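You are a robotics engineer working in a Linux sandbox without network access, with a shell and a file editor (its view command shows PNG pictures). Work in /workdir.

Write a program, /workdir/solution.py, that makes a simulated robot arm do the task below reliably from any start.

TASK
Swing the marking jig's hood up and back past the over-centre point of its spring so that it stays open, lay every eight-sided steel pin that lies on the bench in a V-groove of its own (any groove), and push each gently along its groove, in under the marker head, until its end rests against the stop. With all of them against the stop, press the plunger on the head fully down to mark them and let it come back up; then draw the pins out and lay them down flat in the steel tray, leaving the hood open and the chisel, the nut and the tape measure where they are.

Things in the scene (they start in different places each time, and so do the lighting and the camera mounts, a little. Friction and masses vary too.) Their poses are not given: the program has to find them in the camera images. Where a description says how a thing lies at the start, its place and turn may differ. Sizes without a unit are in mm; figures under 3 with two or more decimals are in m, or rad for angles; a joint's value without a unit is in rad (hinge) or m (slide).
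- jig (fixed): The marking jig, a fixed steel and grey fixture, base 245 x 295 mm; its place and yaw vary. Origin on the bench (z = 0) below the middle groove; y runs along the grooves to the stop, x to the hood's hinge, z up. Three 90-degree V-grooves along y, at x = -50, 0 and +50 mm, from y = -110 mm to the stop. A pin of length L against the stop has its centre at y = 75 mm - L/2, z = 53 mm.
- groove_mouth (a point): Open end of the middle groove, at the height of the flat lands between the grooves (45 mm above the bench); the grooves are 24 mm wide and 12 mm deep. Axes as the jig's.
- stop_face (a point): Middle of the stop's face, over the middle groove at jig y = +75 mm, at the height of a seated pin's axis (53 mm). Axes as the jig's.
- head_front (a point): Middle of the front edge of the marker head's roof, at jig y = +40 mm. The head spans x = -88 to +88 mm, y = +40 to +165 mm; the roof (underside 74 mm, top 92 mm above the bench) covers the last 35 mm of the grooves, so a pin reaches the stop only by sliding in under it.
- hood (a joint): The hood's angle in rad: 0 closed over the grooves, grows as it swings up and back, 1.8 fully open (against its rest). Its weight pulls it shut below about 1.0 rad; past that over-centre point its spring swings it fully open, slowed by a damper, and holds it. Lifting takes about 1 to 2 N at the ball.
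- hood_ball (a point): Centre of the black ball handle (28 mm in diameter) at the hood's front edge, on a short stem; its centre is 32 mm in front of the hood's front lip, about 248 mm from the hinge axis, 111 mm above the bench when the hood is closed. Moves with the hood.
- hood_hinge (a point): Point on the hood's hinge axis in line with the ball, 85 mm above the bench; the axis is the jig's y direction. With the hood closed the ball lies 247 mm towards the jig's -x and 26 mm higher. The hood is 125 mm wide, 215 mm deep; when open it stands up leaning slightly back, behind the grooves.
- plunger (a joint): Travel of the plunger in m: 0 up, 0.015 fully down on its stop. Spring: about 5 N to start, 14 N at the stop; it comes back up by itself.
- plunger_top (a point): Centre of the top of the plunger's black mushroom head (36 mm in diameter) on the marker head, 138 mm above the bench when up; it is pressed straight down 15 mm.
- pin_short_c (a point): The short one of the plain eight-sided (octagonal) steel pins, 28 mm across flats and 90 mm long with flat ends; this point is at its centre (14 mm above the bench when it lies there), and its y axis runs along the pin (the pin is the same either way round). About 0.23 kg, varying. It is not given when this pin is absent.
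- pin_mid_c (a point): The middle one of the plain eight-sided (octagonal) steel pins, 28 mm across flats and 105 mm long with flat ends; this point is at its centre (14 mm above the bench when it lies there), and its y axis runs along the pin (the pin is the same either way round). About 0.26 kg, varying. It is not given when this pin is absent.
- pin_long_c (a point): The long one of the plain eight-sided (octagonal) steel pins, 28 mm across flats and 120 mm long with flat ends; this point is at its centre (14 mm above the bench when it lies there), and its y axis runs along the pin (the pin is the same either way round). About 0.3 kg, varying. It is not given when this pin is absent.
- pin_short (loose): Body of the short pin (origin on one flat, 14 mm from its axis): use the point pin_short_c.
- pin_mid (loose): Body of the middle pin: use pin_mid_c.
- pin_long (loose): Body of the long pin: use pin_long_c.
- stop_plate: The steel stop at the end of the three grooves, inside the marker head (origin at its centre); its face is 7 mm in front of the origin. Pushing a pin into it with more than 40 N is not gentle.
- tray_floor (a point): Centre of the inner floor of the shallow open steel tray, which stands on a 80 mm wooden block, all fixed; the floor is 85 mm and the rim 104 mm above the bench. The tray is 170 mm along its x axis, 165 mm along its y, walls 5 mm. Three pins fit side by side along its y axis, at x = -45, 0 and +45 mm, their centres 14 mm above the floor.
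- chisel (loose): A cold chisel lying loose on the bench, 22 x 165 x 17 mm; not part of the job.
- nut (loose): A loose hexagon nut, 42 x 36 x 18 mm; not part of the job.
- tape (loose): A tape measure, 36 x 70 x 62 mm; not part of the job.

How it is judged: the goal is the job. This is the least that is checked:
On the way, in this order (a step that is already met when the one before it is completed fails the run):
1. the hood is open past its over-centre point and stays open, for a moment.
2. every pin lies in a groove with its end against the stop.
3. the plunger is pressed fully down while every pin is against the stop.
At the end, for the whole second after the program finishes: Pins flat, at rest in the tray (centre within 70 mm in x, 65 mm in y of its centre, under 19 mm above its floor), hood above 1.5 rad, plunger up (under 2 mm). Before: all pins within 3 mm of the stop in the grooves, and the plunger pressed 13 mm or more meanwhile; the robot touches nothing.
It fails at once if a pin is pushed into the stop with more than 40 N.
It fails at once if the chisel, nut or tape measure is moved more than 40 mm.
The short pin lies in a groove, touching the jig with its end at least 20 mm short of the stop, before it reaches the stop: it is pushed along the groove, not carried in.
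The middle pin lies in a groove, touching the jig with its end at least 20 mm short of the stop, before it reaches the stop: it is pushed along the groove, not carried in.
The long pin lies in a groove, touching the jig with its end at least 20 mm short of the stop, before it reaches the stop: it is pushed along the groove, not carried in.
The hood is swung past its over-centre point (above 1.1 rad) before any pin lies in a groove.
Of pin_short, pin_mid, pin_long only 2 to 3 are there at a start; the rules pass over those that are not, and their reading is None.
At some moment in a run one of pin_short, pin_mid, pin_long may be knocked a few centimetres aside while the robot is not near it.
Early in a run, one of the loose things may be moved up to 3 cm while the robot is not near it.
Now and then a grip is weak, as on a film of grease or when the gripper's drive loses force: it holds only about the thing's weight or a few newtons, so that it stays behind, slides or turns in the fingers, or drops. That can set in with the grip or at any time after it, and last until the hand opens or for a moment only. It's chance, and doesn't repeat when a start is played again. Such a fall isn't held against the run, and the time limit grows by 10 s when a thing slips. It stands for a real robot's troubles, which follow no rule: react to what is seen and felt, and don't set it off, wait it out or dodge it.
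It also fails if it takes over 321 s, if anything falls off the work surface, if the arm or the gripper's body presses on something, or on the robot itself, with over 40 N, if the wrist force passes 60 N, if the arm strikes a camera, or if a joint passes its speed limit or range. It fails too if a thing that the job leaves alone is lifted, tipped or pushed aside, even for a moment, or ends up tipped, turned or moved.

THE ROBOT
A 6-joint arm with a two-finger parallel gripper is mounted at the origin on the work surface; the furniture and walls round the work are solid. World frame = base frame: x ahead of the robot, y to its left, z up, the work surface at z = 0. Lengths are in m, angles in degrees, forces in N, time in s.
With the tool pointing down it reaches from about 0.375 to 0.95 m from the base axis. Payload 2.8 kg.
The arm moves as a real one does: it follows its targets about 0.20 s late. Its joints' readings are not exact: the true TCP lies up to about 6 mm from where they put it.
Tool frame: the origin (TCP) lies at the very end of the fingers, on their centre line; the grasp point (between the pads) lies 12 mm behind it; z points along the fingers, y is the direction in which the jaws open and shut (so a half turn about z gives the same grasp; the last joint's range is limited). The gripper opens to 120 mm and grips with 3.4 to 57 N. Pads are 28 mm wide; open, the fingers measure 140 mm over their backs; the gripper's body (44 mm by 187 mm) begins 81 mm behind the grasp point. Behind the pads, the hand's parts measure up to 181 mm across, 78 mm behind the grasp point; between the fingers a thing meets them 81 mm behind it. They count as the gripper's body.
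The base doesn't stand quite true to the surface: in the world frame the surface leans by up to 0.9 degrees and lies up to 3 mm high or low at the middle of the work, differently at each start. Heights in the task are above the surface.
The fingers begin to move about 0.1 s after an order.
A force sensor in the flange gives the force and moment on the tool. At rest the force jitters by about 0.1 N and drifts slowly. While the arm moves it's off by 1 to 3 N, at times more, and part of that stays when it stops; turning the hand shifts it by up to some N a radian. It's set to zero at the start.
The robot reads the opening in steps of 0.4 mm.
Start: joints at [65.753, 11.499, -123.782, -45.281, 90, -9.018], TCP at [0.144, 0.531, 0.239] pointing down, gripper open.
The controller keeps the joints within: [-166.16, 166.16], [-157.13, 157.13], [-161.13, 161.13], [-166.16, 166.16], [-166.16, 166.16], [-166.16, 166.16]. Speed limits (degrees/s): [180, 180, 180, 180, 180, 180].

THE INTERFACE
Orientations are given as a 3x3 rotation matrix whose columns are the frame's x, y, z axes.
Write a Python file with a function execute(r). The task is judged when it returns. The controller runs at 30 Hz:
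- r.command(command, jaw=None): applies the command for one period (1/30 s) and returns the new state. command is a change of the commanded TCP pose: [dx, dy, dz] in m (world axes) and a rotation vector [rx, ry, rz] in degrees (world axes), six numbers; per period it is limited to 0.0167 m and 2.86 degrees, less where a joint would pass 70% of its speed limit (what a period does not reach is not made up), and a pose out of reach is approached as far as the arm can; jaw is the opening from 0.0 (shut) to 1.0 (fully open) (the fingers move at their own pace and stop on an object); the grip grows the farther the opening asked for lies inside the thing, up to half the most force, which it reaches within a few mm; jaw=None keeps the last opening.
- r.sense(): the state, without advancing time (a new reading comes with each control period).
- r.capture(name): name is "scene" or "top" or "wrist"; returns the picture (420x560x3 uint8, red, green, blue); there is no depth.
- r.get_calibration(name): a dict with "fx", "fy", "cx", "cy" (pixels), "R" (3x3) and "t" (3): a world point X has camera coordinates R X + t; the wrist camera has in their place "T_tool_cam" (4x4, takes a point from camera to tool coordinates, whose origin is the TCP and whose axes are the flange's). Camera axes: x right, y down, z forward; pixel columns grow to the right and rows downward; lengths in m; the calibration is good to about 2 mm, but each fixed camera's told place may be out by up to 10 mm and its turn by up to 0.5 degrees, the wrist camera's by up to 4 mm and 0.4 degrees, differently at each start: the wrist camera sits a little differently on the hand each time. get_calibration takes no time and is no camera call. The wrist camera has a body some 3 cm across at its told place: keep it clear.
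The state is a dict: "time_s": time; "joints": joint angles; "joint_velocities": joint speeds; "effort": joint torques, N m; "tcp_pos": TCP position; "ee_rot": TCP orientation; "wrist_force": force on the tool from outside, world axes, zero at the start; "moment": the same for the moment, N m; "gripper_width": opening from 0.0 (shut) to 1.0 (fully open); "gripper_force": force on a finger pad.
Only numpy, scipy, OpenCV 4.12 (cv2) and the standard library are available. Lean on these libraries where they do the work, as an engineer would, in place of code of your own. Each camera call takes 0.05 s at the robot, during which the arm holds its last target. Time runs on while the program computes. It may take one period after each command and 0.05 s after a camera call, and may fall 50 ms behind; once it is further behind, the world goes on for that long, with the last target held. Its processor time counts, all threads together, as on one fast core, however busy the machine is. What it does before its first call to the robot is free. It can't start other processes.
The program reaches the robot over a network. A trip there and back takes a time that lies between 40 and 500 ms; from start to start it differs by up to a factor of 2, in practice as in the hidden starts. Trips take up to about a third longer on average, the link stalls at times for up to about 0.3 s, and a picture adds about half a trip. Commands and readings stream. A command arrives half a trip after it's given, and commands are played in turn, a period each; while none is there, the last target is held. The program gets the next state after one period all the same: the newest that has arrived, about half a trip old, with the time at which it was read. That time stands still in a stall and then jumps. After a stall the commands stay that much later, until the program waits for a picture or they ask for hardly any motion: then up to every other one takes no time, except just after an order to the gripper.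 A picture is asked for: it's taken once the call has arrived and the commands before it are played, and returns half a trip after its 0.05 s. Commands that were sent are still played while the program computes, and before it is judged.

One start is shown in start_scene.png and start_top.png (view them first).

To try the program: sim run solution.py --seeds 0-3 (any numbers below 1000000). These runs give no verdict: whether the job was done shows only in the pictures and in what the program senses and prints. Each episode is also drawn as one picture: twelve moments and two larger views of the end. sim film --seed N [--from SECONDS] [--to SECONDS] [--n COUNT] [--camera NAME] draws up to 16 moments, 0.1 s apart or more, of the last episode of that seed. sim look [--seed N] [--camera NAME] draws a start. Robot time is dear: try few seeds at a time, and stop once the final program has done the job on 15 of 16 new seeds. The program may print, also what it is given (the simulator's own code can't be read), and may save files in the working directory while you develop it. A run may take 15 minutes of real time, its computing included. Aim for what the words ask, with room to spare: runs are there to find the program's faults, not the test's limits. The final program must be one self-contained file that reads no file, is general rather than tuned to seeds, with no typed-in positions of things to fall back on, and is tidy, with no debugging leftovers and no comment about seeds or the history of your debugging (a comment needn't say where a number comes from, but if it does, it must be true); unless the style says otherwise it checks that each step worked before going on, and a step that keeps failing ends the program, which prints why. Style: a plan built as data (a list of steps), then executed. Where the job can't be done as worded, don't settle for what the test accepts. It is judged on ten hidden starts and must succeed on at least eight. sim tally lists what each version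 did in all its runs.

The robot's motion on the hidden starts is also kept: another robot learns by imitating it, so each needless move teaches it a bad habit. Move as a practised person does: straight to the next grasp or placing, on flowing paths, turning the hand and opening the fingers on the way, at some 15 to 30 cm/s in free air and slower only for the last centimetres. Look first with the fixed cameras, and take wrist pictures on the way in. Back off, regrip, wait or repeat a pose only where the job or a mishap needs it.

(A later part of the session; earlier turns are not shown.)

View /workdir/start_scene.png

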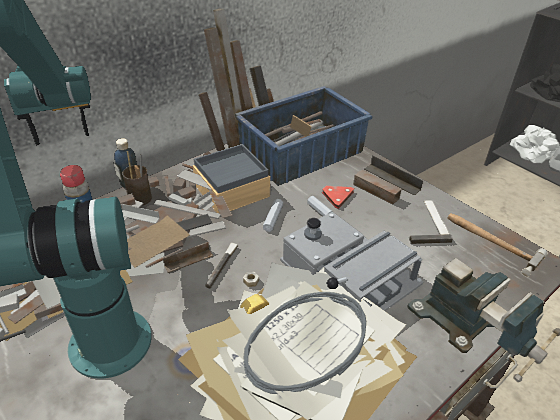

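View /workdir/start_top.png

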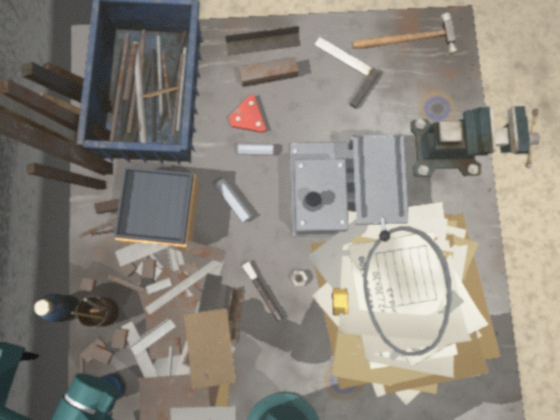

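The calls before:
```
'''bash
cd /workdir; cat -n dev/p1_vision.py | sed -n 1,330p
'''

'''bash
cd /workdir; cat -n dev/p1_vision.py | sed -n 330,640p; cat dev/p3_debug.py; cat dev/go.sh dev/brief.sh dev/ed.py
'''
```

```text
     1	"""Mark the steel pins in the marking jig and lay them in the tray.
     2	
     3	The top camera finds the jig, the tray and the pins that lie in plain sight. The wrist camera,
     4	calibrated on the hand's own outline, refines each pose on the way in by fitting the thing's edges.
     5	Every hard contact (groove, stop, plunger, tray) is made by feel. The job is a list of steps; each
     6	step checks its own result, and is tried again after a mishap.
     7	
     8	Lengths are in m unless multiplied by MM; poses are 4x4 matrices in the robot's base frame.
     9	"""
    10	from collections import Counter, namedtuple
    11	from copy import copy
    12	from dataclasses import dataclass, field
    13	from functools import cache, cached_property
    14	from itertools import islice, product
    15	from operator import attrgetter
    16	
    17	import cv2
    18	import numpy as np
    19	from scipy import ndimage
    20	from scipy.spatial.transform import Rotation
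    21	
    22	MM = 1e-3
    23	UP = np.array([0.0, 0.0, 1.0])
    24	
    25	
    26	class Mishap(Exception):
    27	    """A step did not have its effect; it may be tried again."""
    28	
    29	
    30	# ---------------------------------------------------------------- geometry
    31	
    32	def mm(*values):
    33	    return np.array(values, float) * MM
    34	
    35	
    36	def pose(position=(0, 0, 0), rotation=np.eye(3)):
    37	    T = np.eye(4)
    38	    T[:3, :3], T[:3, 3] = rotation, position
    39	    return T
    40	
    41	
    42	def turn(axes, degrees):
    43	    return Rotation.from_euler(axes, degrees, degrees=True).as_matrix()
    44	
    45	
    46	def apply(T, points):
    47	    return np.asarray(points) @ T[:3, :3].T + T[:3, 3]
    48	
    49	
    50	def apply_each(poses, points):
    51	    return points @ poses[:, :3, :3].transpose(0, 2, 1) + poses[:, None, :3, 3]
    52	
    53	
    54	def local(T, points):
    55	    return (np.asarray(points) - T[:3, 3]) @ T[:3, :3]
    56	
    57	
    58	def heading(T):
    59	    return np.degrees(np.arctan2(T[1, 0], T[0, 0]))
    60	
    61	
    62	def nudges(x=(0,), y=(0,), z=(0,), roll=(0,), pitch=(0,), yaw=(0,)):
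    63	    """Every combination of the given shifts (mm) and turns (degrees), as a stack of poses."""
    64	    grid = np.stack(np.meshgrid(x, y, z, roll, pitch, yaw, indexing="ij"), -1).reshape(-1, 6).astype(float)
    65	    T = np.tile(np.eye(4), (len(grid), 1, 1))
    66	    T[:, :3, 3], T[:, :3, :3] = grid[:, :3] * MM, turn("xyz", grid[:, 3:])
    67	    return T
    68	
    69	
    70	def chain(first, second):
    71	    """Every pose of one stack followed by every pose of another."""
    72	    return (first[:, None] @ second).reshape(-1, 4, 4)
    73	
    74	
    75	def span(limit, step):
    76	    return np.arange(-limit, limit + step / 2, step)
    77	
    78	
    79	def line(*corners):
    80	    """Segments joining corners given in mm."""
    81	    corners = mm(*corners)
    82	    return np.stack([corners[:-1], corners[1:]], 1)
    83	
    84	
    85	def rectangle(x0, x1, y0, y1, z):
    86	    return line((x0, y0, z), (x1, y0, z), (x1, y1, z), (x0, y1, z), (x0, y0, z))
    87	
    88	
    89	def circle(x, y, z, radius):
    90	    return line(*[(x + radius * np.cos(a), y + radius * np.sin(a), z) for a in np.linspace(0, 2 * np.pi, 11)])
    91	
    92	
    93	def box_corners(box):
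    94	    return np.array(list(product(*np.transpose(box))))
    95	
    96	
    97	def box_distance(box, points):
    98	    """Distance of points from a box (low corner, high corner), negative inside it."""
    99	    x, y, z = (abs(points[..., i] - (low + high) / 2) - (high - low) / 2 for i, (low, high) in enumerate(zip(*box)))
   100	    outside = np.sqrt(np.maximum(x, 0) ** 2 + np.maximum(y, 0) ** 2 + np.maximum(z, 0) ** 2)
   101	    return outside + np.minimum(np.maximum(np.maximum(x, y), z), 0)
   102	
   103	
   104	class Edges:
   105	    """Points spread along a thing's edges, in its own frame, and the solid boxes that can hide them."""
   106	
   107	    def __init__(self, segments, spacing, solids=()):
   108	        points, directions = [], []
   109	        for a, b in np.concatenate(segments):
   110	            length = np.linalg.norm(b - a)
   111	            n = max(1, round(length / spacing))
   112	            points.append(a + np.outer((np.arange(n) + 0.5) / n, b - a))
   113	            directions.append(np.tile((b - a) / length, (n, 1)))
   114	        self.points, self.directions, self.solids = np.vstack(points), np.vstack(directions), solids
   115	
   116	    def visible(self, eyes):
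   117	        """Which points are seen from each eye; the eyes lie close together."""
   118	        seen = np.ones(len(self.points), bool)
   119	        ray = eyes.mean(0) - self.points + 1e-9
   120	        for low, high in self.solids:
   121	            a, b = (low + 2 * MM - self.points) / ray, (high - 2 * MM - self.points) / ray
   122	            enter, leave = np.minimum(a, b).max(1), np.maximum(a, b).min(1)
   123	            seen &= (leave < enter) | (leave < 0)
   124	        return np.tile(seen, (len(eyes), 1))
   125	
   126	
   127	# ---------------------------------------------------------------- the things
   128	
   129	PIN_LENGTHS = tuple(mm(90, 105, 120))
   130	PIN_RADIUS = 14 * MM
   131	FLAT_NORMALS = np.array([(0, np.cos(a), np.sin(a)) for a in np.radians(np.arange(0, 360, 45))])
   132	PIN_CORNERS = (FLAT_NORMALS + np.roll(FLAT_NORMALS, -1, 0)) * PIN_RADIUS / (1 + np.sqrt(0.5))
   133	
   134	
   135	class PinEdges(Edges):
   136	    """The edges of a pin whose axis is x and which rests on a flat."""
   137	
   138	    def __init__(self, length, sides=True, ends=True):
   139	        end = np.array([length / 2, 0, 0])
   140	        rim = np.stack([np.roll(PIN_CORNERS, 1, 0), PIN_CORNERS], 1)
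   141	        parts = (sides * [Edges([np.stack([PIN_CORNERS - end, PIN_CORNERS + end], 1)], length / 10)]
   142	                 + ends * [Edges([rim - end, rim + end], 5 * MM)])
   143	        self.length = length
   144	        self.points = np.vstack([part.points for part in parts])
   145	        self.directions = np.vstack([part.directions for part in parts])
   146	        self.normals = np.vstack([FLAT_NORMALS, (1, 0, 0), (-1, 0, 0)])
   147	        self.offsets = np.r_[np.full(8, PIN_RADIUS), length / 2, length / 2]
   148	        self.touches = (abs(self.points @ self.normals.T - self.offsets) < 1e-6).astype(np.float32)
   149	
   150	    def visible(self, eyes):
   151	        return (eyes @ self.normals.T > self.offsets).astype(np.float32) @ self.touches.T > 0
   152	
   153	
   154	pin_edges = cache(PinEdges)
   155	
   156	GROOVES = mm(50, 0, -50)  # by choice for the short, the middle and the long pin
   157	LAND_Z, SEATED_Z, ROOF_Y, STOP_Y = mm(45, 53, 40, 75)
   158	HINGE, BALL, PLUNGER = mm(139, -40, 85), mm(-108, -40, 111), mm(-20, 125, 138)
   159	PLUNGER_TRAVEL = 15 * MM
   160	HOOD_OPEN = 1.8
   161	BASE_BOX = mm((-95, -122, 0), (150, 173, 12))
   162	BLOCK_BOX = mm((-74, -110, 0), (74, 75, 45))
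   163	HEAD_BOX = mm((-88, 40, 0), (88, 165, 92))
   164	ROOF_BOX = mm((-88, 40, 74), (88, 165, 92))
   165	HEAD_WALLS = mm((-88, 75, 0), (88, 165, 92)), mm((-88, 40, 0), (-76, 75, 92)), mm((76, 40, 0), (88, 75, 92))
   166	MOUTH_BOX = mm((-74, -111, 33), (74, -109, 45))
   167	PLUNGER_BOX = mm((-38, 107, 92), (-2, 143, 138))
   168	HINGE_BOX = mm((130, -108, 0), (150, 28, 94))
   169	HOOD_BOXES = mm((-76, -103, 86), (139, 23, 99)), mm((-77, -103, 76), (-71, 23, 94)), mm((-122, -54, 94), (-76, -26, 125))
   170	BEHIND_HINGE = mm((139, -106, 85), (200, 26, 300))
   171	RIBS = (-90, -82), (2, 10)
   172	
   173	HEAD_LINES = [rectangle(-87.5, 87.5, 40.5, 164.5, 91.5), rectangle(-95, 150, -121.5, 172.5, 11),
   174	              circle(-20, 125, 135, 18), *(circle(x, y, 95, 5.5) for x, y in product((-70, 70), (55, 150)))]
   175	HOOD_LINES = [line((139, -102.5, 93), (-76, -102.5, 93), (-76, 22.5, 93), (139, 22.5, 93))]
   176	RIB_LINES = [rectangle(-61, 139, *rib, 98) for rib in RIBS]
   177	GROOVE_LINES = [line((x, -110, 45), (x, 40, 45)) for x in (-74, -62, -38, -12, 12, 38, 62, 74)]
   178	MOUTH_LINES = [line((a, -110, 45), (b, -110, 45)) for a, b in ((-74, -62), (-38, -12), (12, 38), (62, 74))]
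   179	SHUT_JIG = Edges(HEAD_LINES + HOOD_LINES + RIB_LINES + [circle(-108, -40, 111, 14)], 8 * MM,
   180	                 (HEAD_BOX, BLOCK_BOX, mm((-76, -103, 78), (139, 23, 94))))
   181	OPEN_JIG = Edges(HEAD_LINES + GROOVE_LINES + MOUTH_LINES, 6 * MM, (HEAD_BOX, BLOCK_BOX, HINGE_BOX, BEHIND_HINGE))
   182	HOOD = Edges(HOOD_LINES + [line((-76, -102.5, 77), (-76, 22.5, 77))], 6 * MM)
   183	
   184	TRAY_FLOOR_Z, TRAY_RIM_Z = mm(85, 104)
   185	TRAY_BOX = mm((-89, -86.5, 0), (89, 86.5, 104))
   186	TRAY_SOLIDS = [mm((-89, -86.5, 0), (89, 86.5, 80)), mm((-85, -82.5, 75), (85, 82.5, 85)),
   187	               mm((-85, -82.5, 75), (-80, 82.5, 104)), mm((80, -82.5, 75), (85, 82.5, 104)),
   188	               mm((-85, -82.5, 75), (85, -77.5, 104)), mm((-85, 77.5, 75), (85, 82.5, 104))]
   189	TRAY = Edges([rectangle(-85, 85, -82.5, 82.5, 104), rectangle(-80, 80, -77.5, 77.5, 104),
   190	              rectangle(-80, 80, -77.5, 77.5, 85), rectangle(-85, 85, -82.5, 82.5, 80),
   191	              rectangle(-89, 89, -86.5, 86.5, 80)], 8 * MM, TRAY_SOLIDS)
   192	# The blue crate that stands beside the pins; its origin is under the nearest corner of its rim.
   193	CRATE_BOX = mm((-2, -2, 0), (385, 260, 156))
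   194	CRATE = Edges([line((300, 0, 155), (0, 0, 155), (0, 260, 155), (300, 260, 155)),
   195	               line((300, 18, 155), (18, 18, 155), (18, 242, 155), (300, 242, 155))], 8 * MM)
   196	# The part of the bench on which pins start, and the wider part over which the hand may hunt for a fallen one.
   197	PIN_AREA = mm((320, -120, -100), (820, 300, 100))
   198	WORK_AREA = mm((300, -330, -100), (900, 330, 200))
   199	
   200	
   201	def hood_pose(jig, angle):
   202	    """Carries points of the shut hood (jig frame) to their place when it is swung up by angle (rad)."""
   203	    return jig @ pose(HINGE, turn("y", np.degrees(angle))) @ pose(-HINGE)
   204	
   205	
   206	def hand_edges(opening):
   207	    """The hand's outline as the wrist camera sees it, in the tool frame."""
   208	    half, lines = opening / MM / 2, [line((18.6, -50, -97.5), (18.6, 10, -97.5))]
   209	    for side in (-1, 1):
   210	        lines += [line((14, side * (half + 3), -0.7), (14, side * (half + 8.3), -0.7)),
   211	                  line((14, side * (half + 9.3), -0.7), (14.2, side * (half + 11.6), -80.8)),
   212	                  line((14.2, side * (half + 14), -80.8), (14.2, side * (half + 28), -80.8)),
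   213	                  line((-12.8, side * (half + 0.6), -3), (-12.8, side * (half + 0.6), -40))]
   214	    return Edges(lines, 2.5 * MM)
   215	
   216	
   217	def hand_boxes(opening):
   218	    """The fingers, their carriers and the gripper's body, in the tool frame."""
   219	    half = opening / MM / 2
   220	    return [mm((-14, half, -81), (14, half + 11, 0)), mm((-14, -half - 11, -81), (14, -half, 0)),
   221	            mm((-14, half, -95), (14, half + 31, -81)), mm((-14, -half - 31, -95), (14, -half, -81)),
   222	            mm((-22, -93.5, -130), (18.6, 93.5, -97))]
   223	
   224	
   225	# ---------------------------------------------------------------- pictures
   226	
   227	class View:
   228	    """A picture and the pose of the camera that took it."""
   229	
   230	    BINS = 12
   231	
   232	    def __init__(self, image, lens, camera):
   233	        self.image = image.astype(np.float32)
   234	        self.K = np.array([[lens["fx"], 0, lens["cx"]], [0, lens["fy"], lens["cy"]], [0, 0, 1]])
   235	        self.camera = camera
   236	        self.clear = np.zeros(image.shape[:2], np.uint8)
   237	        self.clear[3:-3, 3:-3] = 1
   238	
   239	    @property
   240	    def eye(self):
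   241	        return self.camera[:3, 3]
   242	
   243	    def homogeneous(self, vectors):
   244	        return vectors @ (self.camera[:3, :3] @ self.K.T)
   245	
   246	    def project(self, points):
   247	        h = self.homogeneous(points - self.eye)
   248	        return h[..., :2] / np.maximum(h[..., 2:], 1e-3)
   249	
   250	    def pixel(self, uv):
   251	        """Flat index of the nearest pixel."""
   252	        rows, cols = self.clear.shape
   253	        return (np.clip(uv[..., 1] + 0.5, 0, rows - 1).astype(np.int32) * cols
   254	                + np.clip(uv[..., 0] + 0.5, 0, cols - 1).astype(np.int32))
   255	
   256	    def cover(self, points):
   257	        """Ignores from now on the part of the picture that a convex body with these surface points covers."""
   258	        in_front = points[local(self.camera, points)[:, 2] > 0.02]
   259	        if len(in_front):
   260	            hull = cv2.convexHull(self.project(in_front).round().astype(np.int32))
   261	            cv2.fillConvexPoly(self.clear, hull, 0)
   262	            cv2.polylines(self.clear, [hull], True, 0, 5)
   263	
   264	    def without(self, bodies):
   265	        """A copy in which these convex bodies are covered."""
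   266	        view = copy(self)
   267	        view.clear = self.clear.copy()
   268	        for points in bodies:
   269	            view.cover(points)
   270	        return view
   271	
   272	    @cached_property
   273	    def logs(self):
   274	        """Logarithms of the colours, with the highlights that the camera compresses spread out again."""
   275	        knee = np.clip((self.image - 205) / 50, 0, 0.96)
   276	        return np.log(cv2.GaussianBlur(self.image + 50 * (np.arctanh(knee) - knee), (0, 0), 0.7) + 12)
   277	
   278	    @cached_property
   279	    def brightness(self):
   280	        return cv2.transform(self.logs, np.full((1, 3), 1 / 3))
   281	
   282	    @cached_property
   283	    def blueness(self):
   284	        """Blue against red, zero for the bench. Steel is bluer than the bench, in light and in shadow."""
   285	        ratio = cv2.GaussianBlur(self.logs[..., 2] - self.logs[..., 0], (0, 0), 1.0)
   286	        counts, bins = np.histogram(ratio[::3, ::3][self.image[::3, ::3, 1] > 70], 60, (-0.2, 0.1))
   287	        return ratio - np.float32(bins[ndimage.gaussian_filter1d(counts, 2).argmax()])
   288	
   289	    @cached_property
   290	    def not_bench(self):
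   291	        """The pixels that have another colour than the bench, or are lighter than it is in full light."""
   292	        tinted = abs(self.blueness) > 0.035
   293	        return tinted | (self.brightness > np.percentile(self.brightness[::3, ::3][~tinted[::3, ::3]], 80) + 0.18)
   294	
   295	    @cached_property
   296	    def edge_distance(self):
   297	        """For each edge direction, every pixel's distance from the nearest edge that runs that way."""
   298	        slopes = [[cv2.Sobel(c, cv2.CV_32F, dx, 1 - dx, scale=gain / 8) for dx in (1, 0)]
   299	                  for c, gain in ((self.brightness, 1), (self.blueness, 1.5))]
   300	        first = cv2.magnitude(*slopes[0]) > cv2.magnitude(*slopes[1])
   301	        gx, gy = (np.where(first, a, b) for a, b in zip(*slopes))
   302	        edge = cv2.Canny(*((g * 1e4).astype(np.int16) for g in (gx, gy)), 70, 130, L2gradient=True) > 0
   303	        cos2, sin2 = (cv2.GaussianBlur(m, (0, 0), 1)[edge] for m in (gy * gy - gx * gx, -2 * gx * gy))
   304	        direction = np.arctan2(sin2, cos2) / (2 * np.pi) * self.BINS
   305	        maps = []
   306	        for k in range(self.BINS):
   307	            gaps = np.ones(edge.shape, np.uint8)
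   308	            gaps[edge] = abs((direction - k + self.BINS / 2) % self.BINS - self.BINS / 2) > 1
   309	            maps.append(cv2.distanceTransform(gaps, cv2.DIST_L2, 3))
   310	        return np.stack(maps)
   311	
   312	    def closeness(self, h, along, tolerance):
   313	        """For homogeneous points and edge directions: 1 on such an edge, falling to 0; and the pixels."""
   314	        uv = h[..., :2] / np.maximum(h[..., 2:], 1e-3)
   315	        tangent = along[..., :2] - uv * along[..., 2:]
   316	        k = np.rint(np.arctan2(tangent[..., 1], tangent[..., 0]) * (self.BINS / np.pi)).astype(np.int32)
   317	        pixel = self.pixel(uv)
   318	        distance = self.edge_distance.take(k % self.BINS * self.clear.size + pixel)
   319	        return np.maximum(1 - (distance / tolerance) ** 2, 0), pixel
   320	
   321	    def match(self, edges, poses, tolerance):
   322	        """For each pose, the share of the thing's visible edges that the picture shows."""
   323	        R, t = poses[:, :3, :3], poses[:, :3, 3]
   324	        to_image = self.homogeneous(R.transpose(0, 2, 1)).astype(np.float32)
   325	        h = edges.points.astype(np.float32) @ to_image + self.homogeneous(t - self.eye).astype(np.float32)[:, None]
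   326	        near, pixel = self.closeness(h, edges.directions.astype(np.float32) @ to_image, tolerance)
   327	        facing = edges.visible(np.einsum("nij,ni->nj", R, self.eye - t))
   328	        seen = facing & (self.clear.take(pixel) > 0)
   329	        return (near * seen).sum(1) / np.maximum(0.8 * seen.sum(1) + 0.2 * facing.sum(1), 1)
   330
```

```text
   330	
   331	    @cached_property
   332	    def channels(self):
   333	        r, g, b = cv2.split(self.image)
   334	        return cv2.merge([(r + g + b) / 3, cv2.GaussianBlur(2 * (b - r), (0, 0), 0.7)])
   335	
   336	    def measure(self, edges, T, reach):
   337	        """Looks across each visible edge for its image: the points, their pixels and the normals there."""
   338	        uv = self.project(apply(T, edges.points))
   339	        tangent = self.project(apply(T, edges.points + edges.directions * MM)) - uv
   340	        tangent /= np.linalg.norm(tangent, axis=1, keepdims=True) + 1e-9
   341	        normal = tangent[:, ::-1] * (1, -1)
   342	        steps = span(reach + 1, 0.5)
   343	        profile = np.mean([cv2.remap(self.channels, np.float32((uv + side * tangent)[:, None] + steps[:, None] * normal[:, None]),
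   344	                                     None, cv2.INTER_LINEAR) for side in (-1.5, 0, 1.5)], 0)
   345	        slope = np.linalg.norm(profile[:, 2:] - profile[:, :-2], axis=2)
   346	        contrast = (slope / (profile[:, 1:-1, 0] + 10))[:, 1:-1]
   347	        left, mid, right, steps = slope[:, :-2], slope[:, 1:-1], slope[:, 2:], steps[2:-2]
   348	        peak = (mid >= left) & (mid > right) & (contrast > 0.012)
   349	        merit = peak * np.sqrt(np.minimum(contrast, 0.1)) * np.exp(-(steps / reach) ** 2)
   350	        at = np.arange(len(uv)), merit.argmax(1)
   351	        shift = 0.25 * (left[at] - right[at]) / np.minimum(left[at] - 2 * mid[at] + right[at], -1e-6)
   352	        found = uv + (steps[at[1]] + np.clip(shift, -0.25, 0.25))[:, None] * normal
   353	        keep = (merit[at] > 0) & edges.visible(local(T, self.eye)[None])[0] & (self.clear.take(self.pixel(uv)) > 0)
   354	        return edges.points[keep], found[keep], normal[keep]
   355	
   356	
   357	def fit(views, edges, start, spread, reaches=(4, 2.5, 1.5)):
   358	    """Refines a pose on the edges in the pictures; spread is how far it may be out (3 in mm, 3 in degrees)."""
   359	    def moved(x):
   360	        x = x * spread
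   361	        return start @ pose(x[:3] * MM, cv2.Rodrigues(np.radians(x[3:]))[0])
   362	
   363	    x = np.zeros(6)
   364	    for reach in reaches:
   365	        poses = np.array([moved(x + step) for step in np.vstack([np.zeros(6), 0.1 * np.eye(6)])])
   366	        errors = []
   367	        for view in views:
   368	            points, found, normal = view.measure(edges, poses[0], reach)
   369	            errors.append(((view.project(apply_each(poses, points)) - found) * normal).sum(2))
   370	        errors = np.hstack(errors)
   371	        jacobian = (errors[1:] - errors[0]).T / 0.1
   372	        at_start = errors[0] - jacobian @ x
   373	        for _ in range(5):
   374	            weighted = jacobian.T / (1 + ((at_start + jacobian @ x) / (reach / 2)) ** 2) ** 2
   375	            x = np.linalg.solve(weighted @ jacobian + np.eye(6), -weighted @ at_start)
   376	    return moved(x)
   377	
   378	
   379	def align(view, edges, guesses, spread):
   380	    """The best of the guessed poses, refined, and how well it matches."""
   381	    poses = np.array([fit([view], edges, T, spread) for T in guesses[np.argsort(-view.match(edges, guesses, 5))[:3]]])
   382	    matches = view.match(edges, poses, 2.5)
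   383	    return poses[matches.argmax()], matches.max()
   384	
   385	
   386	def hood_angle(view, jig):
   387	    angles = np.arange(0, HOOD_OPEN + 0.05, 0.02)
   388	    return angles[view.match(HOOD, np.array([hood_pose(jig, a) for a in angles]), 5).argmax()]
   389	
   390	
   391	def calibrate_wrist(image, lens, opening):
   392	    """The wrist camera's pose in the tool frame, corrected so that the hand appears where it is."""
   393	    told = np.array(lens["T_tool_cam"])
   394	    view = View(image, lens, np.eye(4))
   395	    edges = hand_edges(opening)
   396	    edges.points, edges.directions = local(told, edges.points), edges.directions @ told[:3, :3]
   397	    error, _ = align(view, edges, nudges(span(5, 1), span(5, 1), span(4, 2)), (2, 2, 2, 0.2, 0.2, 0.2))
   398	    return told @ np.linalg.inv(error)
   399	
   400	
   401	# ---------------------------------------------------------------- finding things from above
   402	
   403	class Map:
   404	    """The area in front of the robot as a level map, onto which the top picture is laid out."""
   405	
   406	    CORNER, SIZE = np.array([0.2, -0.5]), np.array([0.75, 1.05])
   407	
   408	    def __init__(self, view, height, cell):
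   409	        self.cell = cell
   410	        x, y = np.meshgrid(*(np.arange(0, size, cell) for size in self.SIZE))
   411	        self.points = np.dstack([x + self.CORNER[0], y + self.CORNER[1], np.full_like(x, height)])
   412	        self.pixels = view.project(self.points).astype(np.float32)
   413	
   414	    def of(self, channel):
   415	        return cv2.remap(channel, self.pixels, None, cv2.INTER_LINEAR, borderMode=cv2.BORDER_REPLICATE)
   416	
   417	    def locate(self, feature, patches, yaws):
   418	        """The pose at which a pattern of (outline, value) patches is most like the feature map."""
   419	        half = int(max(np.linalg.norm(o[..., :2], axis=-1).max() for o, _ in patches) / self.cell) + 3
   420	        feature = cv2.copyMakeBorder(self.of(feature), *[half] * 4, cv2.BORDER_CONSTANT)
   421	        best = -np.inf, None
   422	        for yaw in yaws:
   423	            pattern = np.zeros((2 * half + 1,) * 2, np.float32)
   424	            for outline, value in patches:
   425	                corners = (outline[:, 0] @ turn("z", yaw).T)[:, :2] / self.cell + half
   426	                cv2.fillPoly(pattern, [np.int32(corners * 16)], value, shift=4)
   427	            _, score, _, (col, row) = cv2.minMaxLoc(cv2.matchTemplate(feature, pattern, cv2.TM_CCORR))
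   428	            if score > best[0]:
   429	                best = score, pose(self.points[row, col] * (1, 1, 0), turn("z", yaw))
   430	        return best[1]
   431	
   432	
   433	def find_jig(top):
   434	    """The jig: light, bluish plates with a dark plunger and a dark ball."""
   435	    light = np.clip((top.brightness - np.median(top.brightness)) / 0.25 + 1, -1, 1)
   436	    feature = np.where(light < -0.9, -1, np.clip(top.blueness / 0.04 - 1, 0, 1) * np.maximum(light, 0))
   437	    patches = [(rectangle(-110, 165, -125, 190, 0), -0.7), (rectangle(-88, 142, -103, 168, 0), 1),
   438	               (rectangle(-88, 142, 22, 40, 0), 0), (circle(-20, 125, 0, 22), -3), (circle(-108, -40, 0, 15), -3)]
   439	    rough = Map(top, 0.092, 6 * MM).locate(np.float32(feature), patches, range(0, 360, 6))
   440	    guesses = rough @ nudges(span(12, 3), span(12, 3), yaw=span(6, 1.5))
   441	    return align(top, SHUT_JIG, guesses, (5, 5, 0.1, 0.01, 0.01, 2))
   442	
   443	
   444	def find_tray(top):
   445	    """The tray: a dull square of steel on a block of wood."""
   446	    feature = np.clip(top.blueness / 0.05, -1, 1) * (top.brightness < np.median(top.brightness) + 0.2)
   447	    patches = [(rectangle(-101, 101, -99, 99, 0), -2.5), (rectangle(-85, 85, -83, 83, 0), 1)]
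   448	    rough = Map(top, 0.095, 4 * MM).locate(np.float32(feature), patches, range(-45, 45, 5))
   449	    guesses = rough @ nudges(span(8, 2), span(8, 2), yaw=span(4, 1))
   450	    return align(top, TRAY, guesses, (5, 5, 0.1, 0.01, 0.01, 2))
   451	
   452	
   453	def find_crate(top):
   454	    """The crate: a deep blue rim."""
   455	    feature = np.clip(top.blueness / 0.2 - 1, -1, 1)
   456	    patches = [(rectangle(-25, 200, -45, 200, 0), -0.5), (rectangle(-25, 200, -15, 200, 0), 0),
   457	               (rectangle(0, 200, 0, 200, 0), 1), (rectangle(18, 200, 18, 200, 0), 0)]
   458	    rough = Map(top, 0.155, 6 * MM).locate(feature, patches, range(-20, 21, 4))
   459	    guesses = rough @ nudges(span(21, 3), span(21, 3), yaw=span(4, 2))
   460	    return align(top, CRATE, guesses, (5, 5, 0.1, 0.01, 0.01, 2))
   461	
   462	
   463	def find_plain_pins(top, on_free_bench):
   464	    """Poses of the pins that lie in plain sight: light, bluish bars of the right size."""
   465	    area = Map(top, PIN_RADIUS + 5 * MM, 1.5 * MM)
   466	    blueness, brightness = area.of(top.blueness), area.of(top.brightness)
   467	    lift = [c - cv2.blur(cv2.morphologyEx(c, cv2.MORPH_OPEN, np.ones((29, 29))), (9, 9)) for c in (blueness, brightness)]
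   468	    steel = (blueness > 0) & (cv2.dilate(blueness, np.ones((5, 5))) < 0.2)
   469	    pins = []
   470	    for level in np.geomspace(0.018, 0.085, 10):
   471	        mask = np.uint8((lift[0] + 0.03 * np.minimum(lift[1], 0.4) > level) & steel)
   472	        contours, _ = cv2.findContours(cv2.morphologyEx(mask, cv2.MORPH_OPEN, np.ones((5, 5))),
   473	                                       cv2.RETR_EXTERNAL, cv2.CHAIN_APPROX_SIMPLE)
   474	        for contour in contours:
   475	            middle, (a, b), angle = cv2.minAreaRect(contour)
   476	            length, width = max(a, b) * area.cell, min(a, b) * area.cell
   477	            centre = np.r_[area.CORNER + np.array(middle) * area.cell, PIN_RADIUS]
   478	            if (0.08 < length < 0.13 and 0.022 < width < 0.037 and cv2.contourArea(contour) > 0.83 * a * b
   479	                    and on_free_bench(centre) and all(np.linalg.norm(centre - T[:3, 3]) > 0.02 for T in pins)):
   480	                pins.append(pose(centre, turn("z", angle if a > b else angle + 90)))
   481	    return pins
   482	
   483	
   484	# ---------------------------------------------------------------- finding pins with the wrist camera
   485	
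   486	Sighting = namedtuple("Sighting", "score pose length")
   487	by_score = attrgetter("score")
   488	
   489	
   490	def edge_score(views, length, poses, tolerance):
   491	    """How well a pin's edges show at each pose. Sides and ends must both show: many things have long edges."""
   492	    return np.mean([np.sqrt(view.match(pin_edges(length, ends=False), poses, tolerance)
   493	                            * view.match(pin_edges(length, sides=False), poses, tolerance)) for view in views], 0)
   494	
   495	
   496	CROSS_SECTION = mm((0, 0, 14), (0, 22, 4), (0, -22, 4))  # a pin's top flat, and the ground on either side
   497	
   498	
   499	def lighter(top, left, right):
   500	    return np.clip((top - np.maximum(left, right)) / 0.2, 0, 1)
   501	
   502	
   503	def bare_score(views, length, poses, tolerance):
   504	    """How much like a bare pin each pose looks: its edges, and a top that is lighter than its sides from end to end."""
   505	    stations = np.outer(np.r_[np.linspace(-0.46, 0.46, 8) * length, -length / 2 - 0.008, length / 2 + 0.008], (1, 0, 0))
   506	    points = apply_each(poses, (CROSS_SECTION[:, None] + stations).reshape(-1, 3))
   507	    fill = 0
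   508	    for view in views:
   509	        pixel = view.pixel(view.project(points))
   510	        seen = view.clear.take(pixel)
   511	        light = lighter(*np.split(view.brightness.take(pixel) * seen, 3, 1))
   512	        fill += light[:, :8].sum(1) / np.maximum(seen[:, :8].sum(1), 5) - 0.4 * light[:, 8:].sum(1)
   513	    return 0.65 * edge_score(views, length, poses, tolerance) + 0.35 * fill / len(views)
   514	
   515	
   516	def best_sighting(views, length, guesses, spread, score=edge_score):
   517	    """The best of the guessed poses of a pin, refined."""
   518	    T = fit(views, pin_edges(length), guesses[score(views, length, guesses, 4.0).argmax()], spread)
   519	    return Sighting(score(views, length, T[None], 2.5)[0], T, length)
   520	
   521	
   522	def find_held_pin(view, pads, expected, length):
   523	    """A pin in the fingers: where it is expected, unless it has clearly slid or turned between the pads."""
   524	    def sighting(moves, rolls=(0,)):
   525	        guesses = pads @ chain(moves, np.linalg.inv(pads) @ expected @ nudges(roll=rolls))
   526	        return best_sighting([view], length, guesses, (3, 0.5, 2, 5, 3, 0.3))
   527	
   528	    stayed = sighting(nudges(span(3, 1.5), z=span(4, 2)), span(15, 15))
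   529	    if stayed.score < 0.45:
   530	        moved = max(sighting(nudges(span(24, 1.5), z=span(4, 2))),
   531	                    sighting(chain(nudges(z=span(6, 3), pitch=span(88, 4)), nudges(span(15, 3)))), key=by_score)
   532	        if moved.score > max(stayed.score + 0.15, 0.42):
   533	            return moved.pose
   534	    return stayed.pose if stayed.score > 0.3 else expected
   535	
   536	
   537	def sweep(view, centre, radius):
   538	    """Level poses round centre whose long edges match best; the place along the axis is rough."""
   539	    yaws, across, along = np.arange(0, 180, 3), span(radius, 2.5 * MM), span(radius + 0.04, 8 * MM)
   540	    R = turn("z", yaws)
   541	    lines = centre + across[:, None] * R[:, None, :, 1]
   542	    eyes = (view.eye - lines) @ R
   543	    facing = eyes @ FLAT_NORMALS.T > PIN_RADIUS
   544	    direction = np.broadcast_to(view.homogeneous(R[:, None, :, 0]), lines.shape).astype(np.float32)
   545	    steps = np.float32(along)[:, None]
   546	    total = np.zeros((*lines.shape[:2], len(along)), np.float32)
   547	    edges_seen = facing | np.roll(facing, -1, 2)
   548	    for corner, seen in zip(PIN_CORNERS, edges_seen.transpose(2, 0, 1)):
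   549	        start = np.float32(view.homogeneous(lines + (R @ corner)[:, None] - view.eye)[seen])
   550	        way = direction[seen][:, None]
   551	        near, pixel = view.closeness(start[:, None] + steps * way, way, 3.0)
   552	        total[seen] += np.where(view.clear.take(pixel), near, 0.2)
   553	    shades = []
   554	    for offset in CROSS_SECTION:
   555	        h = np.float32(view.homogeneous(lines + (R @ offset)[:, None] - view.eye))[:, :, None] + steps * direction[:, :, None]
   556	        pixel = view.pixel(h[..., :2] / np.maximum(h[..., 2:], 1e-3))
   557	        shades.append(view.brightness.take(pixel) * view.clear.take(pixel))
   558	    total = total / edges_seen.sum(2)[..., None] + 0.6 * lighter(*shades)
   559	    total = ndimage.uniform_filter1d(total, 11, axis=2, mode="constant")
   560	    total[:, np.hypot(across[:, None], along) > radius] = -1
   561	    peaks = np.argwhere((total == ndimage.maximum_filter(total, (5, 5, 11))) & (total > 0.4))
   562	    peaks = peaks[np.argsort(-total[tuple(peaks.T)])[:12]]
   563	    return [pose(lines[i, j] + along[k] * R[i, :, 0], R[i]) for i, j, k in peaks]
   564	
   565	
   566	def axis_gap(T, length, point):
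   567	    """Distance of a point from the axis of a pin."""
   568	    x, y, z = local(T, point)
   569	    return np.linalg.norm([max(abs(x) - length / 2, 0), y, z])
   570	
   571	
   572	def along_sight(view, T, heights):
   573	    """T moved along the line of sight, up by each of the heights (mm)."""
   574	    ray = view.eye - T[:3, 3]
   575	    return np.array([pose(ray / ray[2] * height * MM) @ T for height in heights])
   576	
   577	
   578	def find_pins(views, centre, radius, lengths, possible, count=4, fallen=False):
   579	    """Sightings of separate bare pins near centre, best first; possible(poses, length) rules poses out.
   580	
   581	    A fallen pin may lie tilted, and at another height than centre's.
   582	    """
   583	    shifts = nudges(span(27, 3), pitch=(*span(15, 5), -22, 22, -31, 31, -42, 42) if fallen else (0,))
   584	    rough, fine = [], []
   585	    for view in views:
   586	        options = (chain(along_sight(view, T, span(14, 4) if fallen else span(6, 3)), shifts)
   587	                   for T in sweep(view, centre, radius))
   588	        options = (guesses[possible(guesses, lengths[0])] for guesses in options)
   589	        for guesses, length in product(islice(filter(len, options), count), lengths):
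   590	            scores = bare_score(views, length, guesses, 3.0)
   591	            rough.append(Sighting(scores.max(), guesses[scores.argmax()], length))
   592	    for _, T, length in sorted(rough, key=by_score, reverse=True)[:count + 2]:
   593	        T = fit(views, pin_edges(length), T, (4, 4, 3, 5, 4, 3) if fallen else (4, 4, 3, 0.3, 0.5, 3), (3, 1.5))
   594	        nearest = along_sight(views[-1], T, sorted(span(8, 2), key=abs))
   595	        for placed in nearest[possible(nearest, length)][:1]:
   596	            fine.append(Sighting(bare_score(views, length, T[None], 2.5)[0], placed, length))
   597	    return separate(fine)
   598	
   599	
   600	def steel_seen(view, length, poses, tint):
   601	    """For each pose, how much of a pin's surface has the tint of steel, as a share of a whole pin's outline."""
   602	    sides = FLAT_NORMALS * PIN_RADIUS + np.outer(np.linspace(-0.44, 0.44, 9), (length, 0, 0))[:, None]
   603	    ends = FLAT_NORMALS[::2] * 0.009 + np.outer((-0.5, 0.5), (length, 0, 0))[:, None]
   604	    areas = np.vstack([np.tile(FLAT_NORMALS * 0.0116 * length / 9, (9, 1)), np.repeat([(-1, 0, 0), (1, 0, 0)], 4, 0) * 160e-6])
   605	    eyes = np.einsum("nij,ni->nj", poses[:, :3, :3], view.eye - poses[:, :3, 3])
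   606	    shown = np.maximum(eyes @ areas.T, 0) / np.linalg.norm(eyes, axis=1, keepdims=True)
   607	    pixel = view.pixel(view.project(apply_each(poses, np.vstack([*sides, *ends]))))
   608	    steel = np.clip((view.blueness.take(pixel) / tint - 0.55) / 0.3, 0, 1) * view.clear.take(pixel)
   609	    return (shown * steel).sum(1) / (PIN_LENGTHS[1] * 2 * PIN_RADIUS)
   610	
   611	
   612	def find_covered_pin(views, guesses, lengths, tint):
   613	    """The level pose, near one of the guesses, that best explains the bits of steel and of edges that show."""
   614	    def steel(length, poses):
   615	        return np.mean([steel_seen(view, length, poses, tint) for view in views], 0)
   616	
   617	    def best(length, poses, tolerance):
   618	        edges = np.mean([view.match(pin_edges(length), poses, tolerance) for view in views], 0)
   619	        scores = 0.7 * edges + 0.3 * steel(length, poses)
   620	        return Sighting(scores.max(), poses[scores.argmax()], length)
   621	
   622	    shares, rough = steel(lengths[0], guesses), []
   623	    while len(rough) < 3 and shares.max() > 0.06:
   624	        T = guesses[shares.argmax()]
   625	        shares[np.linalg.norm(guesses[:, :3, 3] - T[:3, 3], axis=1) < 0.035] = 0
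   626	        near = T @ nudges(span(24, 6), span(16, 4), yaw=span(30, 5))
   627	        T = near[steel(lengths[-1], near).argmax()]
   628	        rough.append(best(lengths[0], T @ nudges(span(24, 6), span(6, 3), yaw=span(9, 3)), 4))
   629	    if not rough:
   630	        return Sighting(0, guesses[0], lengths[0])
   631	    near = max(rough, key=by_score).pose @ nudges(span(21, 3), span(2, 2), yaw=span(2, 2))
   632	    _, T, length = max((best(length, near, 3) for length in lengths), key=by_score)
   633	    return best(length, T @ nudges(span(2, 2), span(3, 1.5), span(3, 3), yaw=span(2, 2)), 3)
   634	
   635	
   636	def separate(sightings):
   637	    """The sightings, best first, without those that overlap a better one."""
   638	    kept = []
   639	    for sighting in sorted(sightings, key=by_score, reverse=True):
   640	        if all(axis_gap(other.pose, other.length, sighting.pose[:3, 3]) > 0.024 for other in kept):


# ======== debug harness
import pickle, time, os, traceback
np.set_printoptions(precision=1,suppress=True,linewidth=200)
LOG={'states':[],'pics':[],'ev':[]}; NOW=[0]
def desc(T): return np.r_[T[:3,3]*1e3,Rotation.from_matrix(T[:3,:3]).as_euler('xyz',degrees=True)]
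def say(*a): print('%6.1f'%NOW[0],*a)
class Rec:
    def __init__(s,r): s.r=r; s.cpu=time.process_time()
    def command(s,c,j=None):
        st=s.r.command(c,j); NOW[0]=st['time_s']; LOG['states'].append((np.array(c),j,st)); return st
    def sense(s): return s.r.sense()
    def get_calibration(s,n): return s.r.get_calibration(n)
    def capture(s,n):
        im=s.r.capture(n); LOG['pics'].append((n,im,dict(s.r.get_calibration(n)),s.r.sense())); return im
def wrap(owner,name,after):
    f=getattr(owner,name) if not isinstance(owner,dict) else owner[name]
    def g(*a,**k):
        t=time.process_time(); r=f(*a,**k); after(r,time.process_time()-t,*a); return r
    g.__name__=name
    if isinstance(owner,dict): owner[name]=g
    else: setattr(owner,name,g)
G=globals()
def ename(e):
    for k in ('SHUT_JIG','OPEN_JIG','TRAY','CRATE'):
        if e is G[k]: return k
    return 'pin' if isinstance(e,PinEdges) else 'hand'
def a_align(r,t,view,edges,*a):
    LOG['ev'].append((len(LOG['pics'])-1,view.camera,ename(edges),getattr(edges,'length',0),r[0]))
    if VERBOSE or ename(edges)!='hand': say('  align',ename(edges),desc(r[0]),'%.2f'%r[1],'cpu %.2f'%t)
def a_find(r,t,views,*a):
    if r: LOG['ev'].append((len(LOG['pics'])-1,views[-1].camera,'pin',r[0].length,r[0].pose))
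    if r or VERBOSE: say('  pins',len(views),'; '.join('%.2f %s %d'%(s.score,desc(s.pose),s.length*1e3) for s in r[:2]),'cpu %.2f'%t)
VERBOSE=False
def a_held(r,t,view,pads,exp,l): LOG['ev'].append((len(LOG['pics'])-1,view.camera,'pin',l,r))
wrap(G,'find_covered_pin',lambda r,t,v,*a:a_find([r],t,v)); wrap(G,'find_held_pin',a_held); wrap(G,'find_pins_in_grooves',lambda r,t,v,*a:a_find(r,t,[v]))
wrap(G,'best_sighting',lambda r,t,v,l,g,s,*a:say('    held %.2f'%r.score) if s[1]==.5 else 0)
wrap(Job,'look_closely',lambda r,t,j,p,*a:LOG.setdefault('scene',[]).append((len(LOG['pics'])-1,j.scene.jig,j.scene.tray,j.scene.crate)))
wrap(G,'align',a_align); wrap(G,'find_pins',a_find)
JOB=[]
def a_feel(r,t,arm,d,*a):
    sc=JOB[0].scene
    say('  feel',None if r is None else (local(sc.jig,r)*1e3 if local(sc.jig,r)[1]<.25 else ('tray',local(sc.tray,r)*1e3)),arm.force)
wrap(Arm,'feel',a_feel)
wrap(Job,'look_at_held',lambda r,t,j,p:say('  grip',desc(p.grip@FACE_DOWN)))
def a_again(r,t,s,view,pin):
    LOG['ev'].append((len(LOG['pics'])-1,view.camera,'pin',r.length,r.pose)); say('  again %.2f'%r.score,desc(np.linalg.inv(pin.pose)@r.pose),'cpu %.2f'%t)
wrap(Scene,'sight_again',a_again)
wrap(G,'hood_angle',lambda r,t,*a:say('  hood',round(r,2)))
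wrap(Job,'__init__',lambda r,t,j,*a:(JOB.append(j),say('init',len(j.scene.pins),'cpu %.2f'%t)))
wrap(Scene,'route',lambda r,t,*a:say('  route',len(r),'cpu %.2f'%t) if t>.08 else 0)
wrap(Scene,'plan_grasp',lambda r,t,s,p,*a:say('  grasp',None if r is None else (desc(np.linalg.inv(p.pose)@r[0]@FACE_DOWN).round(0),r[1]),'cpu %.2f'%t))
for n in 'survey_jig open_hood find_covered_pins take check_grooves lay_in_groove push_to_stop mark lay_in_tray inspect search'.split():
    wrap(Job,n,lambda r,t,j,*a,n=n:say(n,'done'))
_execute=execute
def execute(r):
    name='run_%d'%int.from_bytes(os.urandom(5),'big'); print(name)
    try: _execute(Rec(r))
    except Exception: traceback.print_exc(); print(traceback.format_exc())
    finally: pickle.dump(LOG,open('/workdir/data/%s.pkl'%name,'wb'))
#!/bin/bash
cd /workdir; cat dev/p1_vision.py dev/p2_task.py > solution.py; cat solution.py dev/p3_debug.py $2 > dev/dbg.py
sim run dev/dbg.py --seeds $1 > dev/last.log 2>&1
python3 - <<'P'
import re,os
t=open('/workdir/dev/last.log').read()
for b in re.split(r'(?m)^(?=seed \d+:)',t):
    m=re.match(r'seed (\d+):',b); f=re.search(r'run_\d+',b)
    if m: open('/workdir/data/r%s.log'%m[1],'w').write(b)
    if m and f and os.path.exists('/workdir/data/%s.pkl'%f[0]): os.rename('/workdir/data/%s.pkl'%f[0],'/workdir/data/r%s.pkl'%m[1])
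P
#!/bin/bash
grep -E "^seed|peaks|Done|Stopped|^    [a-z_]+( \(pin .\))?: |Error|line [0-9]" ${1:-last.log} | grep -v drawn | sed 's/(forces smoothed.*limit)//'
class Ed:
    def __init__(s,f): s.f=f; s.s=open(f).read()
    def __call__(s,a,b):
        assert s.s.count(a)==1,(s.s.count(a),a)
        s.s=s.s.replace(a,b); open(s.f,'w').write(s.s)
    def block(s,start,end,new):
        a=s.s.index(start); b=s.s.index(end,a) if end else len(s.s); s.s=s.s[:a]+new+s.s[b:]; open(s.f,'w').write(s.s)
v=Ed('p1_vision.py'); t=Ed('p2_task.py')
```

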